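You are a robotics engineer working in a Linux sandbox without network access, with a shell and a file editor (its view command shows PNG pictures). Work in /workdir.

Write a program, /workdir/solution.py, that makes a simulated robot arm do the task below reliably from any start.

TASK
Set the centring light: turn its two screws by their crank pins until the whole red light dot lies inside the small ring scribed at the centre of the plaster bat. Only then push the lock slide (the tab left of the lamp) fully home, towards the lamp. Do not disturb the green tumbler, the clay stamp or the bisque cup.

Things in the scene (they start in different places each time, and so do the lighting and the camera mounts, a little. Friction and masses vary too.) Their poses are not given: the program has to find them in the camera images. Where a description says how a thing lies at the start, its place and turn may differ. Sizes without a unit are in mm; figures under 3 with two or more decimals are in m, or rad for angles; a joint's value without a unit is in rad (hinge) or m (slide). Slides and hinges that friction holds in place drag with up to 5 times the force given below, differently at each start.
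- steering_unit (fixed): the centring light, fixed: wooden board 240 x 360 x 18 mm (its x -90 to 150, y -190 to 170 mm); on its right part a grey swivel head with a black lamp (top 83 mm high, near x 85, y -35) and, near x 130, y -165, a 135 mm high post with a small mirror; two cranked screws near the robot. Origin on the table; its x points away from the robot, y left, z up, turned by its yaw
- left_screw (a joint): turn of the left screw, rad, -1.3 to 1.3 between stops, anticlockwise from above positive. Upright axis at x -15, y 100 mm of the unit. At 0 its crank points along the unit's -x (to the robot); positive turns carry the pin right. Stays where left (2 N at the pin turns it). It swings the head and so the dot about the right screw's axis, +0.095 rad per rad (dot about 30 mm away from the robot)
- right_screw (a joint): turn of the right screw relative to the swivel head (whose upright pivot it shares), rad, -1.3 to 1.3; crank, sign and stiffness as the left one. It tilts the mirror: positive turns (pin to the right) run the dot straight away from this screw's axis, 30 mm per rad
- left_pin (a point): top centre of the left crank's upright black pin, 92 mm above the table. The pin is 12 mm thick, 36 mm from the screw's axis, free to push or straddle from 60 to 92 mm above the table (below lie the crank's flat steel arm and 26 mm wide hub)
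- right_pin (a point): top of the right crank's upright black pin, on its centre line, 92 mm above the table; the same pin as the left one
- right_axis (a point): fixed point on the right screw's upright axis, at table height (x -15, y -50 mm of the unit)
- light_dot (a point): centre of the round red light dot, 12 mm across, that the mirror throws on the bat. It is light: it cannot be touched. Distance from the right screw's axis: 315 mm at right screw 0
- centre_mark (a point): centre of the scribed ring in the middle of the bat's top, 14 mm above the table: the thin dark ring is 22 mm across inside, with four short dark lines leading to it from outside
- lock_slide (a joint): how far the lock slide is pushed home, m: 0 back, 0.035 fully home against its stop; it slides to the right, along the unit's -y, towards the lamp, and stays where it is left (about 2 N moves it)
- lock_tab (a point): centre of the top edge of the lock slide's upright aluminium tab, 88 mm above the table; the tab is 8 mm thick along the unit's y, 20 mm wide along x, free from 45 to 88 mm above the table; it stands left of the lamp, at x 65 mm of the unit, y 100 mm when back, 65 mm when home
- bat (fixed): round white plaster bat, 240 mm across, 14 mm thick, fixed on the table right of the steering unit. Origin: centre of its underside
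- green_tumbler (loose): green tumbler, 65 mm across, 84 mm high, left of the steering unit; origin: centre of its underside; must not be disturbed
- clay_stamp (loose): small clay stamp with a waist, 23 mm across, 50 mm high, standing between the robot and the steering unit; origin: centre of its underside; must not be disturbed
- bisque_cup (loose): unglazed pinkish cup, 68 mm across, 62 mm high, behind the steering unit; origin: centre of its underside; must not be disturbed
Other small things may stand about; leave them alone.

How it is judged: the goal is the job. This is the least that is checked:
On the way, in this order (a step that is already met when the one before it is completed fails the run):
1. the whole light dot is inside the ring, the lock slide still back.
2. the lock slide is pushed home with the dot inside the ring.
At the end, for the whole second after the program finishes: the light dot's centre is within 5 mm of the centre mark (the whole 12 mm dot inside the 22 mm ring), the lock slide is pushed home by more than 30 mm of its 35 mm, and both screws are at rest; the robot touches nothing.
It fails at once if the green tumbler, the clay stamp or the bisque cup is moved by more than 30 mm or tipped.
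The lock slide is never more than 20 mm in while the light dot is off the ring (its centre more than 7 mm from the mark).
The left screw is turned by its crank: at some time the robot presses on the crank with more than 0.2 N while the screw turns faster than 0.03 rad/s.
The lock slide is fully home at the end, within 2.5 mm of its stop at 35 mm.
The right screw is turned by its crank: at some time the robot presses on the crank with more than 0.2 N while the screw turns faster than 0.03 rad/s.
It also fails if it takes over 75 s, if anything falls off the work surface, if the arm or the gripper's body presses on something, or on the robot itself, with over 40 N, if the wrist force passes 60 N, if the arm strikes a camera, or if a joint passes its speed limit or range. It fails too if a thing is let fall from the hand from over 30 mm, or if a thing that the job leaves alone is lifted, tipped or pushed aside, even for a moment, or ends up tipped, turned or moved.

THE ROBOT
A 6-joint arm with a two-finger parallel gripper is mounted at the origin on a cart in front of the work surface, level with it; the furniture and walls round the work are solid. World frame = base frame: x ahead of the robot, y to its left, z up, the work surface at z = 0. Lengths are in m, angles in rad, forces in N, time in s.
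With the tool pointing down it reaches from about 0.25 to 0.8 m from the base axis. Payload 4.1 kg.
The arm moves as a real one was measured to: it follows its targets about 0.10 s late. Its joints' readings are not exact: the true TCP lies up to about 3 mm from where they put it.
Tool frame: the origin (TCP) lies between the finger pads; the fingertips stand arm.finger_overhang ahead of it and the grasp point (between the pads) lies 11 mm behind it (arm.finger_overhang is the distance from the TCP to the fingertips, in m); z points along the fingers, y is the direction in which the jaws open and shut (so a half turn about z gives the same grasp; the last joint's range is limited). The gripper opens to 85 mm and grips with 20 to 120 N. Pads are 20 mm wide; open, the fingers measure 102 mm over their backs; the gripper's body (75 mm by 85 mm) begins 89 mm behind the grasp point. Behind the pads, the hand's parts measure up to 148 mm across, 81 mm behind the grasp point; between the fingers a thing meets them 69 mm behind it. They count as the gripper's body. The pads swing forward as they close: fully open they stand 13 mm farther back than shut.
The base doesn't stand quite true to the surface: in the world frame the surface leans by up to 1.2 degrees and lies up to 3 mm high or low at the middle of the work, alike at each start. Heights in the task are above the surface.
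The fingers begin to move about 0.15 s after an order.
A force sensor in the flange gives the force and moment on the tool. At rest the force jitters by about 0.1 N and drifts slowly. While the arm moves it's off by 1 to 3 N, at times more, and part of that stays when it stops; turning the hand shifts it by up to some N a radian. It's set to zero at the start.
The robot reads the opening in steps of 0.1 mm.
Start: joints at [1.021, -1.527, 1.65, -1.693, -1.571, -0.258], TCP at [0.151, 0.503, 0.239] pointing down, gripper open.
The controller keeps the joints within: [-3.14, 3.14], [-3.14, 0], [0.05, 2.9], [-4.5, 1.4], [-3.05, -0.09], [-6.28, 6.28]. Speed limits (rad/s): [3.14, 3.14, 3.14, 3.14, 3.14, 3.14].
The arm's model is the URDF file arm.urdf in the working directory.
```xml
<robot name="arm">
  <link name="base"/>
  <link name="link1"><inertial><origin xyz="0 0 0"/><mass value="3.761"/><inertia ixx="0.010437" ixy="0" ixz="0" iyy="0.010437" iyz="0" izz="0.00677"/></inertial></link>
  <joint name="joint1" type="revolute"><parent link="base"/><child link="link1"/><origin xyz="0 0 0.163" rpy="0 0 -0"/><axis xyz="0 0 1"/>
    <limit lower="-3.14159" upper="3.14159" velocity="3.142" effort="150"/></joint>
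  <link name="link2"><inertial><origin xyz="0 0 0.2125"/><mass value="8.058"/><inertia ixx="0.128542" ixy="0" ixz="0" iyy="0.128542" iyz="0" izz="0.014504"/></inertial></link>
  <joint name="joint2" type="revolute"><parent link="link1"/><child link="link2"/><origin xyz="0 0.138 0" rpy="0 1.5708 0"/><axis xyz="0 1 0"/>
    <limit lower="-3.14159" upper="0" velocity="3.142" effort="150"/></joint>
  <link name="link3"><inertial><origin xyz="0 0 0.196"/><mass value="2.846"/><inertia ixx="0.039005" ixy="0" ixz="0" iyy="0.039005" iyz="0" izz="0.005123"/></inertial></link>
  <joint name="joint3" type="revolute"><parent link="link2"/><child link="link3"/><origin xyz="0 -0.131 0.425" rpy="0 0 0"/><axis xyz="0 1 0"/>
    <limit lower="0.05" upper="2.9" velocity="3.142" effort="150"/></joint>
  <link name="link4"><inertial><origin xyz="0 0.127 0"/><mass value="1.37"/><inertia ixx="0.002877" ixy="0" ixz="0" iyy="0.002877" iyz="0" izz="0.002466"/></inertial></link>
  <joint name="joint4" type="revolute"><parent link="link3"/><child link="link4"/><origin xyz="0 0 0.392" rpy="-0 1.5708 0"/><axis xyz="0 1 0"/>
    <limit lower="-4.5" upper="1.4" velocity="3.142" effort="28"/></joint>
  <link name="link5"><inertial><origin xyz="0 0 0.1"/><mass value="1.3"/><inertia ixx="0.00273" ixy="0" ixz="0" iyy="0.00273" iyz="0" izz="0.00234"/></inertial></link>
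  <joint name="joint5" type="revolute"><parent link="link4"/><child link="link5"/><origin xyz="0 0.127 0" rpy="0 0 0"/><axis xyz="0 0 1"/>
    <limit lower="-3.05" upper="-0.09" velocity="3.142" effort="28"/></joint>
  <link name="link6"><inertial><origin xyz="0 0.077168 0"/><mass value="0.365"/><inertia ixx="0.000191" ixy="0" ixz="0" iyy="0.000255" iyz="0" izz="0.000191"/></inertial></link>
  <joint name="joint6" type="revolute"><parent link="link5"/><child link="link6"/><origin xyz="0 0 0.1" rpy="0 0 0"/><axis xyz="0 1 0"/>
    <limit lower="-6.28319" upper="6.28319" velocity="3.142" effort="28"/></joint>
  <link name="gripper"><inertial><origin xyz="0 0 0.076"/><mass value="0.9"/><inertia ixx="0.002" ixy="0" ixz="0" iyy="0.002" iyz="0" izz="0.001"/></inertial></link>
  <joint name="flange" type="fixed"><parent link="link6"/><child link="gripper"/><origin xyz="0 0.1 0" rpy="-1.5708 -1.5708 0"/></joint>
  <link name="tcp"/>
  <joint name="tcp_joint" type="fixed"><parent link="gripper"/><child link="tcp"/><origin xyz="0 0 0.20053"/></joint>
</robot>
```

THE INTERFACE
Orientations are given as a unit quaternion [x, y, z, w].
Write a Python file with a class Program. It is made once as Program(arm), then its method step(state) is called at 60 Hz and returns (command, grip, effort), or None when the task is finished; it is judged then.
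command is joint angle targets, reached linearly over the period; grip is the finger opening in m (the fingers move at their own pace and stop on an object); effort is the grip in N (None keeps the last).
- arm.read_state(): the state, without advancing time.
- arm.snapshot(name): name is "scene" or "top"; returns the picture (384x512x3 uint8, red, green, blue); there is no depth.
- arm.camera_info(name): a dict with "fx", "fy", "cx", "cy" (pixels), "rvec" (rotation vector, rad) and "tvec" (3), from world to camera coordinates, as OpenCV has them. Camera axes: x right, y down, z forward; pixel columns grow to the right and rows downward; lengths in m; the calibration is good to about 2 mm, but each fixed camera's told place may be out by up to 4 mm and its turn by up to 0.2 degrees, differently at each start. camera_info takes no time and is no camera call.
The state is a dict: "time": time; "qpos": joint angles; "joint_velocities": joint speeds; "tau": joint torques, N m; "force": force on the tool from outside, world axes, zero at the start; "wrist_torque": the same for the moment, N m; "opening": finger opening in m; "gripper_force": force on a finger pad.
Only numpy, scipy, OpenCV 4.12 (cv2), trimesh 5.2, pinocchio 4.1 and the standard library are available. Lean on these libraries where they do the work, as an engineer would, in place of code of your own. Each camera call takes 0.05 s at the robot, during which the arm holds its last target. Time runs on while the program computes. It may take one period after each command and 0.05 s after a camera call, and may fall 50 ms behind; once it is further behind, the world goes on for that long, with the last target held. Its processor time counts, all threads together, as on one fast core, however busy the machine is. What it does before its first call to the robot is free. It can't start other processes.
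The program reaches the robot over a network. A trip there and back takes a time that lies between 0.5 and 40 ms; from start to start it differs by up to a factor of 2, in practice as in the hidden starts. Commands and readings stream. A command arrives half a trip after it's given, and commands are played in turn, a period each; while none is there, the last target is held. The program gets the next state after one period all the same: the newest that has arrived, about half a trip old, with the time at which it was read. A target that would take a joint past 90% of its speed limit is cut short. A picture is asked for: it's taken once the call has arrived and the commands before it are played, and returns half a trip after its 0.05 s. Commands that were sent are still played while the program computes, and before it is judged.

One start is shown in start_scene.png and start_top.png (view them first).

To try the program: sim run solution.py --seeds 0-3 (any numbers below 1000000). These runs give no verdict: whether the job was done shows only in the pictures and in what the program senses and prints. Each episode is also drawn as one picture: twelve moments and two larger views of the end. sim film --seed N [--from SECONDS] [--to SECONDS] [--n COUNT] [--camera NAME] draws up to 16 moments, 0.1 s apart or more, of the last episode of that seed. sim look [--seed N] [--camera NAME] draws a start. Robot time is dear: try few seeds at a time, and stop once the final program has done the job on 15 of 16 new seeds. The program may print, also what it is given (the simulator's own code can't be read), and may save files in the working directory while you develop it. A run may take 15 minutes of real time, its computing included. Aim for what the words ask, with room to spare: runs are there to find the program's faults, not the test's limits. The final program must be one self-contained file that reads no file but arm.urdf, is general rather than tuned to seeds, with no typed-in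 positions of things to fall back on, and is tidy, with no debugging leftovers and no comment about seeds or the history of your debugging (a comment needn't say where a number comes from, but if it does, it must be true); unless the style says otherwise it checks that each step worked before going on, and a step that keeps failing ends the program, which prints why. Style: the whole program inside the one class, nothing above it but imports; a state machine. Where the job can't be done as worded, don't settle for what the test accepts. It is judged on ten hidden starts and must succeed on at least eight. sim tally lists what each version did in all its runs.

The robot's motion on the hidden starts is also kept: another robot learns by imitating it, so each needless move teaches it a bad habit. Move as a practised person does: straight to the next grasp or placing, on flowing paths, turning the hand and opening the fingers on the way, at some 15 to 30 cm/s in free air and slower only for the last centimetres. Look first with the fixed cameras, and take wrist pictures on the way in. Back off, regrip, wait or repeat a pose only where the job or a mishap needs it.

View /workdir/start_scene.png

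View /workdir/start_top.png

```bash
cd /workdir; ls -la; sim --help; sim run --help; sim look --help; sim film --help; nproc
```

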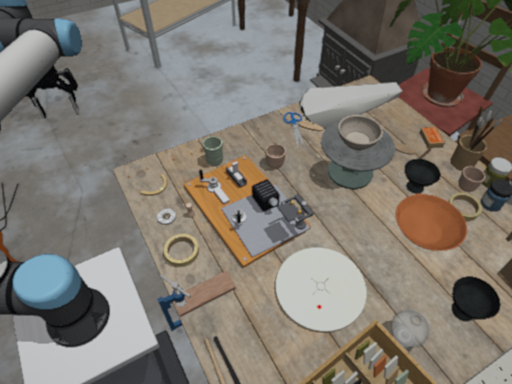

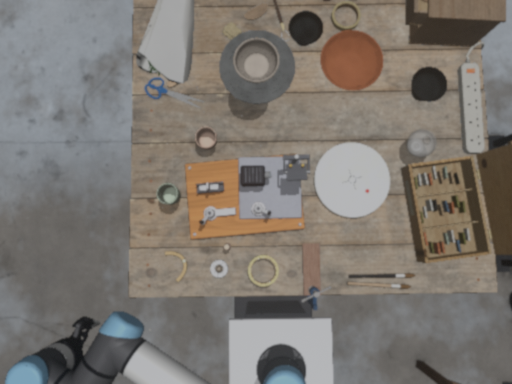

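```text
total 508
drwxr-xr-x  3 agent agent   4096 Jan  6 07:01 .
drwxr-xr-x 23 root  root    4096 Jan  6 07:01 ..
-rw-r--r--  1 agent agent   2854 Jan  1  1970 arm.urdf
drwxr-xr-x  2 agent agent   4096 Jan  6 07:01 pics
-rw-r--r--  1 agent agent 281597 Jan  1  1970 start_scene.png
-rw-r--r--  1 agent agent 219985 Jan  1  1970 start_top.png
usage: sim [-h] {run,look,film,tally} ...

positional arguments:
  {run,look,film,tally}

options:
  -h, --help            show this help message and exit
usage: sim run [-h] [--seeds SEEDS] [--film] program

positional arguments:
  program

options:
  -h, --help     show this help message and exit
  --seeds SEEDS
  --film
usage: sim look [-h] [--seed SEED] [--camera CAMERA]

options:
  -h, --help       show this help message and exit
  --seed SEED
  --camera CAMERA
usage: sim film [-h] [--seed SEED] [--from START] [--to STOP] [--n N]
                [--camera CAMERA]

options:
  -h, --help       show this help message and exit
  --seed SEED
  --from START
  --to STOP
  --n N
  --camera CAMERA
4
```

```bash
cd /workdir; sim look --seed 1; sim look --seed 2 --camera top; ls -la pics; python3 -c "
import cv2
a=cv2.imread('start_top.png');b=cv2.imread('start_scene.png');print(a.shape)
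cv2.imwrite('/tmp/a.png',cv2.resize(a[120:270,150:400],None,fx=6,fy=6,interpolation=cv2.INTER_CUBIC))
cv2.imwrite('/tmp/b.png',cv2.resize(b[130:340,170:380],None,fx=6,fy=6,interpolation=cv2.INTER_CUBIC))"
```

View /tmp/a.png

View /tmp/b.png

```text
picture: /workdir/pics/look_1.png
picture: /workdir/pics/look_2.png
total 504
drwxr-xr-x 2 agent agent   4096 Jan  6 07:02 .
drwxr-xr-x 3 agent agent   4096 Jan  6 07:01 ..
-rw-r--r-- 1 agent agent 276544 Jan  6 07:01 look_1.png
-rw-r--r-- 1 agent agent 229002 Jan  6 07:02 look_2.png
(384, 512, 3)
```

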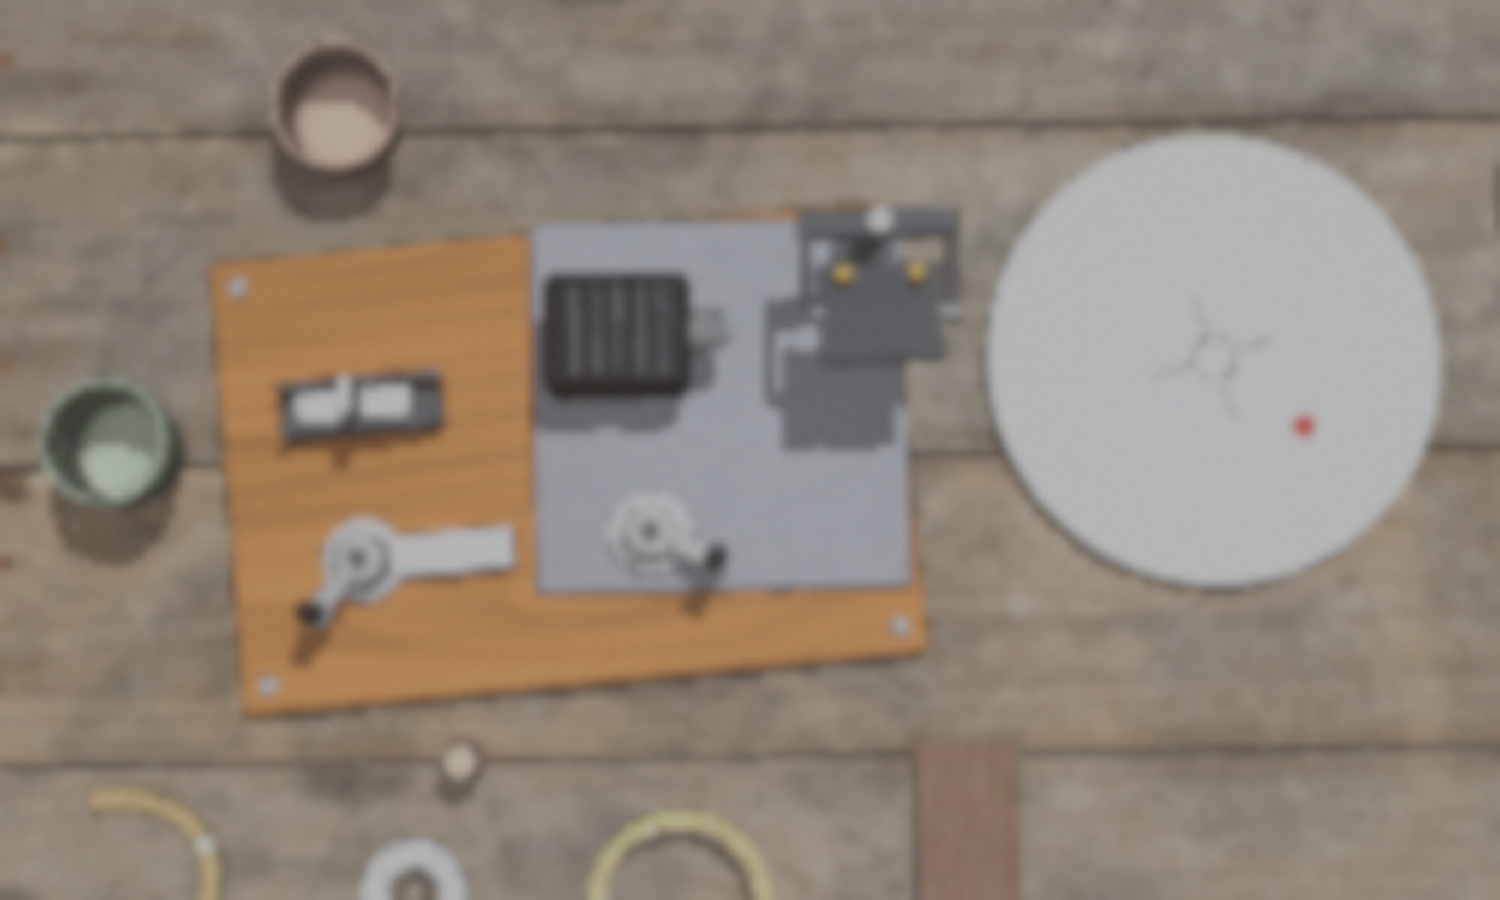

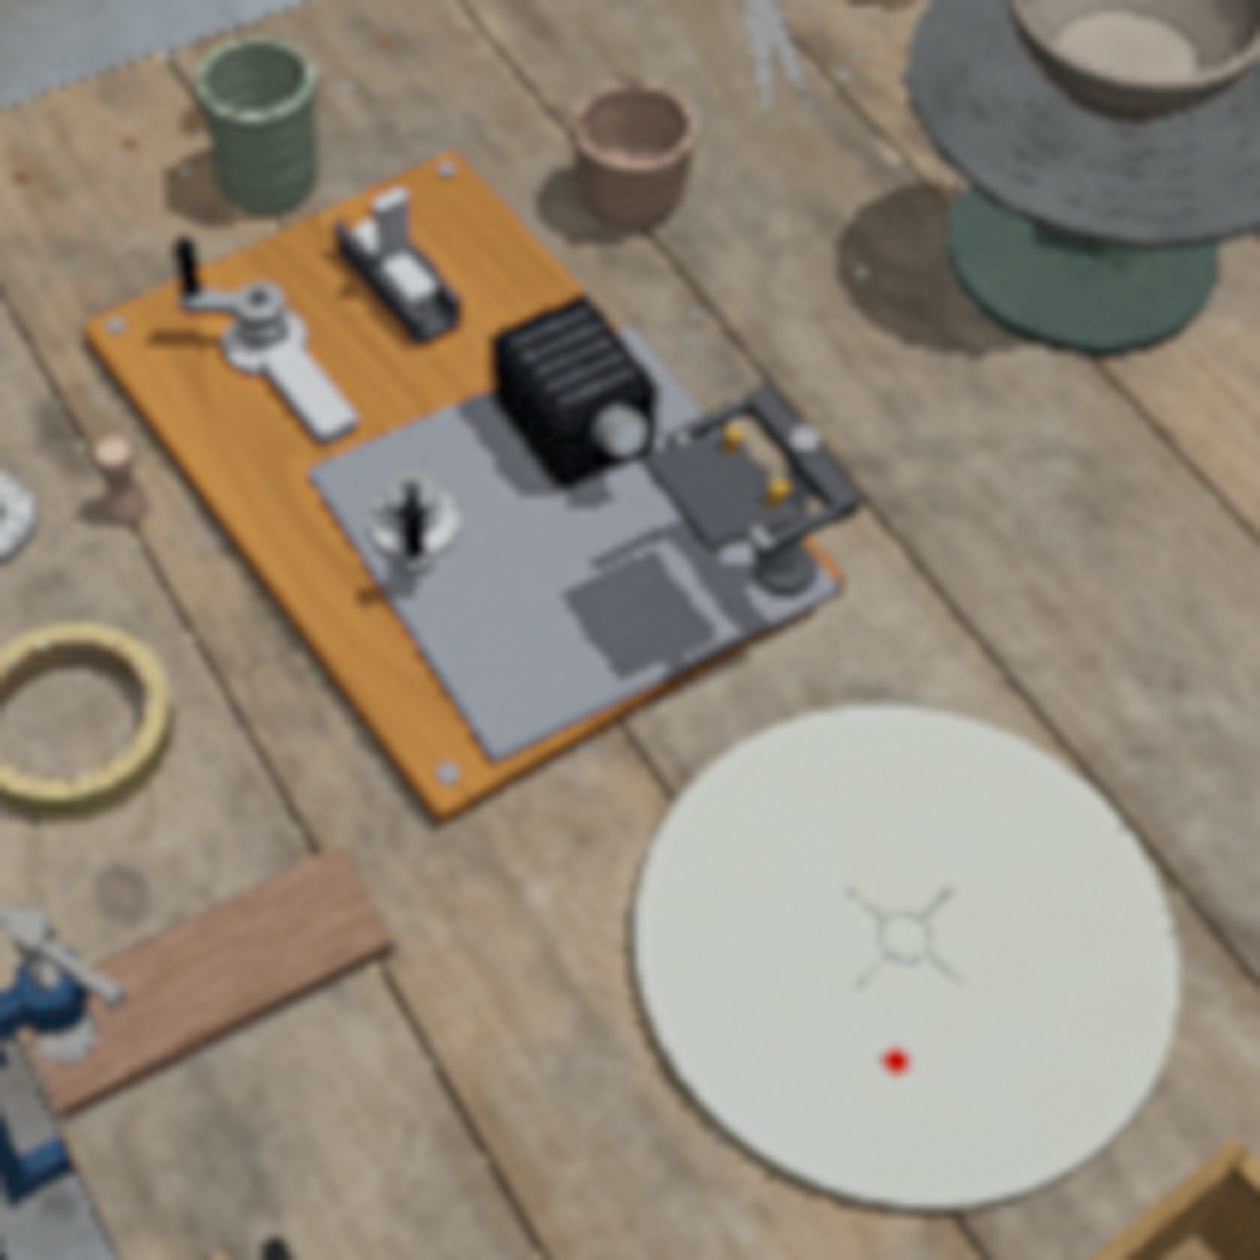

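```bash
cd /workdir; mkdir -p data; cat > grab.py <<'E'
import numpy as np, pickle, glob, time
class Program:
    def __init__(s, arm):
        s.arm=arm
    def step(s, st):
        a=s.arm
        d={n:(a.snapshot(n),a.camera_info(n)) for n in("scene","top")}
        d['top2']=a.snapshot('top')
        d['st']=st
        pickle.dump(d,open('data/g_%d.pkl'%(time.time_ns()),'wb'))
        print(a.finger_overhang,[x for x in dir(a) if x[0]!='_'],st,d['scene'][1],d['top'][1])
        return None
E
time sim run grab.py --seeds 0-11 | cut -c1-1500 | head -40; ls data pics
```

```text
seed 0: ran (1.5 s)
  peaks (forces smoothed over 0.04 s; joint_speed as a share of its limit): {'wrist_N': 0.02, 'joint_speed': 0.0}
  printed:
    0.008 ['Unreachable', 'camera_info', 'finger_overhang', 'read_state', 'snapshot'] {'time': 0.0, 'qpos': array([ 1.0209  , -1.527108,  1.649616, -1.6932  , -1.5708  , -0.25812 ]), 'joint_velocities': array([ 0.00081878, -0.00010007, -0.00043616, -0.00077573, -0.00029904,
           -0.00037299]), 'tau': array([ 1.60843085e-01, -2.44865942e+01, -2.29818361e+01, -2.52890051e+00,
            1.89232466e-02,  3.96815694e-03]), 'force': array([0., 0., 0.]), 'wrist_torque': array([-4.09593247e-05, -5.76310784e-04,  3.48616387e-04]), 'gripper_force': 0.0, 'opening': 0.08536} {'fx': 399.1592112385232, 'fy': 399.1592112385232, 'cx': 260.8210636211005, 'cy': 190.3119171333528, 'rvec': array([ 2.37119171, -0.65515052,  0.22237203]), 'tvec': array([-0.43986132,  0.31729793,  1.01280474])} {'fx': 465.2237625411829, 'fy': 465.2237625411829, 'cx': 255.771277449191, 'cy': 184.85034810978007, 'rvec': array([ 2.16538315, -2.15489317,  0.15365887]), 'tvec': array([0.09550015, 0.58701631, 1.40912735])}
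seed 1: ran (1.51 s)
  peaks (forces smoothed over 0.04 s; joint_speed as a share of its limit): {'wrist_N': 0.02, 'joint_speed': 0.0}
  printed:
    0.008 ['Unreachable', 'camera_info', 'finger_overhang', 'read_state', 'snapshot'] {'time': 0.0, 'qpos': array([ 1.0209  , -1.527096,  1.649604, -1.6932  , -1.5708  , -0.258096]), 'joint_velocities': array([ 3.66641412e-05,  4.51266545e-04, -2.69351973e-04, -3.52091862e-04,
            1.87733802e-03,  6.13852423e-04]), 'tau': array([ 1.62977358e-01, -2.44995001e+01, -2.29769650e+01, -2.52743890e+00,
            2.97990286e-02,  9.19654292e-03]), 'force': array([0., 0., 0.]), 'wrist_torque': array([0.00667977, 0.00445292, 0.00251701]), 'gripper_force': 0.0, 'opening': 0.08536} {'fx': 399.1592112385232, 'fy': 399.1592112385232, 'cx': 260.8210636211005, 'cy': 190.3119171333528, 'rvec': array([ 2.36970825, -0.64406969,  0.24689638]), 'tvec': array([-0.46227098,  0.33910162,  0.99271833])} {'fx': 465.2237625411829, 'fy': 465.2237625411829, 'cx': 255.771277449191, 'cy': 184.85034810978007, 'rvec': array([ 2.1543444 , -2.19459697,  0.1344169 ]), 'tvec': array([0.08872572, 0.55408037, 1.41973233])}
seed 2: ran (1.52 s)
  peaks (forces smoothed over 0.04 s; joint_speed as a share of its limit): {'wrist_N': 0.02, 'joint_speed': 0.0}
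  printed:
    0.008 ['Unreachable', 'camera_info', 'finger_overhang', 'read_state', 'snapshot'] {'time': 0.0, 'qpos': array([ 1.020912, -1.527096,  1.649604, -1.6932  , -1.5708  , -0.258096]), 'joint_velocities': array([-0.00010438, -0.00025487,  0.00141567,  0.00010305,  0.00132932,
           -0.00120462]), 'tau': array([ 1.60878441e-01, -2.45081756e+01, -2.29822208e+01, -2.52909672e+00,
            1.98162942e-02, -7.05817657e-03]), 'force': array([0., 0., 0.]), 'wrist_torque': array([-0.00010254,  0.00097042,  0.00073179]), 'gripper_force': 0.0, 'opening': 0.08536} {'fx': 399.1592112385232, 'fy': 399.1592112385232, 'cx': 260.8210636211005, 'cy': 190.3119171333528, 'rvec': array([ 2.3842709 , -0.63015515,  0.24521554]), 'tvec': array([-0.45586002,  0.30631883,  1.01963989])} {'fx': 465.2237625411829, 'fy': 465.2237625411829, 'cx': 255.771277449191, 'cy': 184.85034810978007, 'rvec': array([ 2.12844438, -2.19032352,  0.14285162]), 'tvec': array([0.10211459, 0.56762016, 1.43639416])}
seed 3: ran (1.51 s)
  peaks (forces smoothed over 0.04 s; joint_speed as a share of its limit): {'wrist_N': 0.02, 'joint_speed': 0.0}
  printed:
    0.008 ['Unreachable', 'camera_info', 'finger_overhang', 'read_state', 'snapshot'] {'time': 0.0, 'qpos': array([ 1.0209  , -1.527096,  1.649604, -1.6932  , -1.570788, -0.258096]), 'joint_velocities': array([-0.00029063,  0.00081699,  0.00082022,  0.00032818,  0.00042058,
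           -0.00093902]), 'tau': array([ 1.52641015e-01, -2.45227513e+01, -2.29844380e+01, -2.51805496e+00,
            2.44606286e-02, -1.38004946e-03]), 'force': array([0., 0., 0.]), 'wrist_torque': array([-0.00525861,  0.00082364,  0.00400877]), 'gripper_force': 0.0, 'opening': 0.08536} {'fx': 399.1592112385232, 'fy': 399.1592112385232, 'cx': 260.8210636211005, 'cy': 190.3119171333528, 'rvec': array([ 2.38717083, -0.58010023,  0.24938699]), 'tvec': array([-0.45765102,  0.31376508,  1.01573536])} {'fx': 465.2237625411829, 'fy': 465.2237625411829, 'cx': 255.771277449191, 'cy': 184.85034810978007, 'rvec': array([ 2.15281731, -2.17923211,  0.13024464]), 'tvec': array([0.09367487, 0.56683733, 1.43673901])}
seed 4: ran (1.52 s)
  peaks (forces smoothed over 0.04 s; joint_speed as a share of its limit): {'wrist_N': 0.02, 'joint_speed': 0.0}
  printed:
    0.008 ['Unreachable', 'camera_info', 'finger_overhang', 'read_state', 'snapshot'] {'time': 0.0, 'qpos': array([ 1.0209  , -1.527096,  1.649604, -1.693188, -1.5708  , -0.258096]), 'joint_velocities': array([ 0.0001296 ,  0.00051971,  0.00037475, -0.00080986,  0.000122  ,
           -0.00010396]), 'tau': array([ 1.59162032e-01, -2.45158119e+01, -2.29844821e+01, -2.52519375e+00,
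            1.10144699e-02, -5.35441395e-03]), 'force': array([0., 0., 0.]), 'wrist_torque': array([ 0.00093284, -0.00174471,  0.00816441]), 'gripper_force': 0.0, 'opening': 0.08536} {'fx': 399.1592112385232, 'fy': 399.1592112385232, 'cx': 260.8210636211005, 'cy': 190.3119171333528, 'rvec': array([ 2.39943561, -0.64401669,  0.2425365 ]), 'tvec': array([-0.46011348,  0.32061511,  1.01682774])} {'fx': 465.2237625411829, 'fy': 465.2237625411829, 'cx': 255.771277449191, 'cy': 184.85034810978007, 'rvec': array([ 2.1279858 , -2.19396241,  0.16088669]), 'tvec': array([0.09345243, 0.5896603 , 1.40280676])}
seed 5: ran (1.52 s)
  peaks (forces smoothed over 0.04 s; joint_speed as a share of its limit): {'wrist_N': 0.02, 'joint_speed': 0.0}
  printed:
    0.008 ['Unreachable', 'camera_info', 'finger_overhang', 'read_state', 'snapshot'] {'time': 0.0, 'qpos': array([ 1.0209  , -1.527108,  1.649604, -1.693212, -1.5708  , -0.258108]), 'joint_velocities': array([ 0.00056054,  0.00144552,  0.00014506, -0.00131448,  0.00099259,
           -0.00039078]), 'tau': array([ 1.60135548e-01, -2.45338503e+01, -2.29943400e+01, -2.52065749e+00,
            8.37292753e-03,  4.61341456e-03]), 'force': array([0., 0., 0.]), 'wrist_torque': array([-0.00785735, -0.00276352, -0.00067034]), 'gripper_force': 0.0, 'opening': 0.08536} {'fx': 399.1592112385232, 'fy': 399.1592112385232, 'cx': 260.8210636211005, 'cy': 190.3119171333528, 'rvec': array([ 2.35025924, -0.67183245,  0.2516949 ]), 'tvec': array([-0.45148739,  0.36098379,  0.98069826])} {'fx': 465.2237625411829, 'fy': 465.2237625411829, 'cx': 255.771277449191, 'cy': 184.85034810978007, 'rvec': array([ 2.13760421, -2.17567618,  0.16161714]), 'tvec': array([0.09290412, 0.57567434, 1.4319787 ])}
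seed 6: ran (1.49 s)
  peaks (forces smoothed over 0.04 s; joint_speed as a share of its limit): {'wrist_N': 0.02, 'joint_speed': 0.0}
  printed:
    0.008 ['Unreachable', 'camera_info', 'finger_overhang', 'read_state', 'snapshot'] {'time': 0.0, 'qpos': array([ 1.020888, -1.527108,  1.649604, -1.6932  , -1.570812, -0.258096]), 'joint_velocities': array([-3.58202658e-04,  1.22700699e-03,  7.79769194e-04, -8.99163760e-04,
data:
g_1799218935800069134.pkl
g_1799218935920386506.pkl
g_1799218937593163484.pkl
g_1799218937693473657.pkl
g_1799218942857483012.pkl
g_1799218943189168825.pkl
g_1799218944152908386.pkl
g_1799218945709824189.pkl
g_1799218948847316058.pkl
g_1799218949433248637.pkl
g_1799218950031187940.pkl
g_1799218950759524126.pkl

pics:
look_1.png
look_2.png

real	0m20.736s
user	0m0.047s
sys	0m0.007s
```

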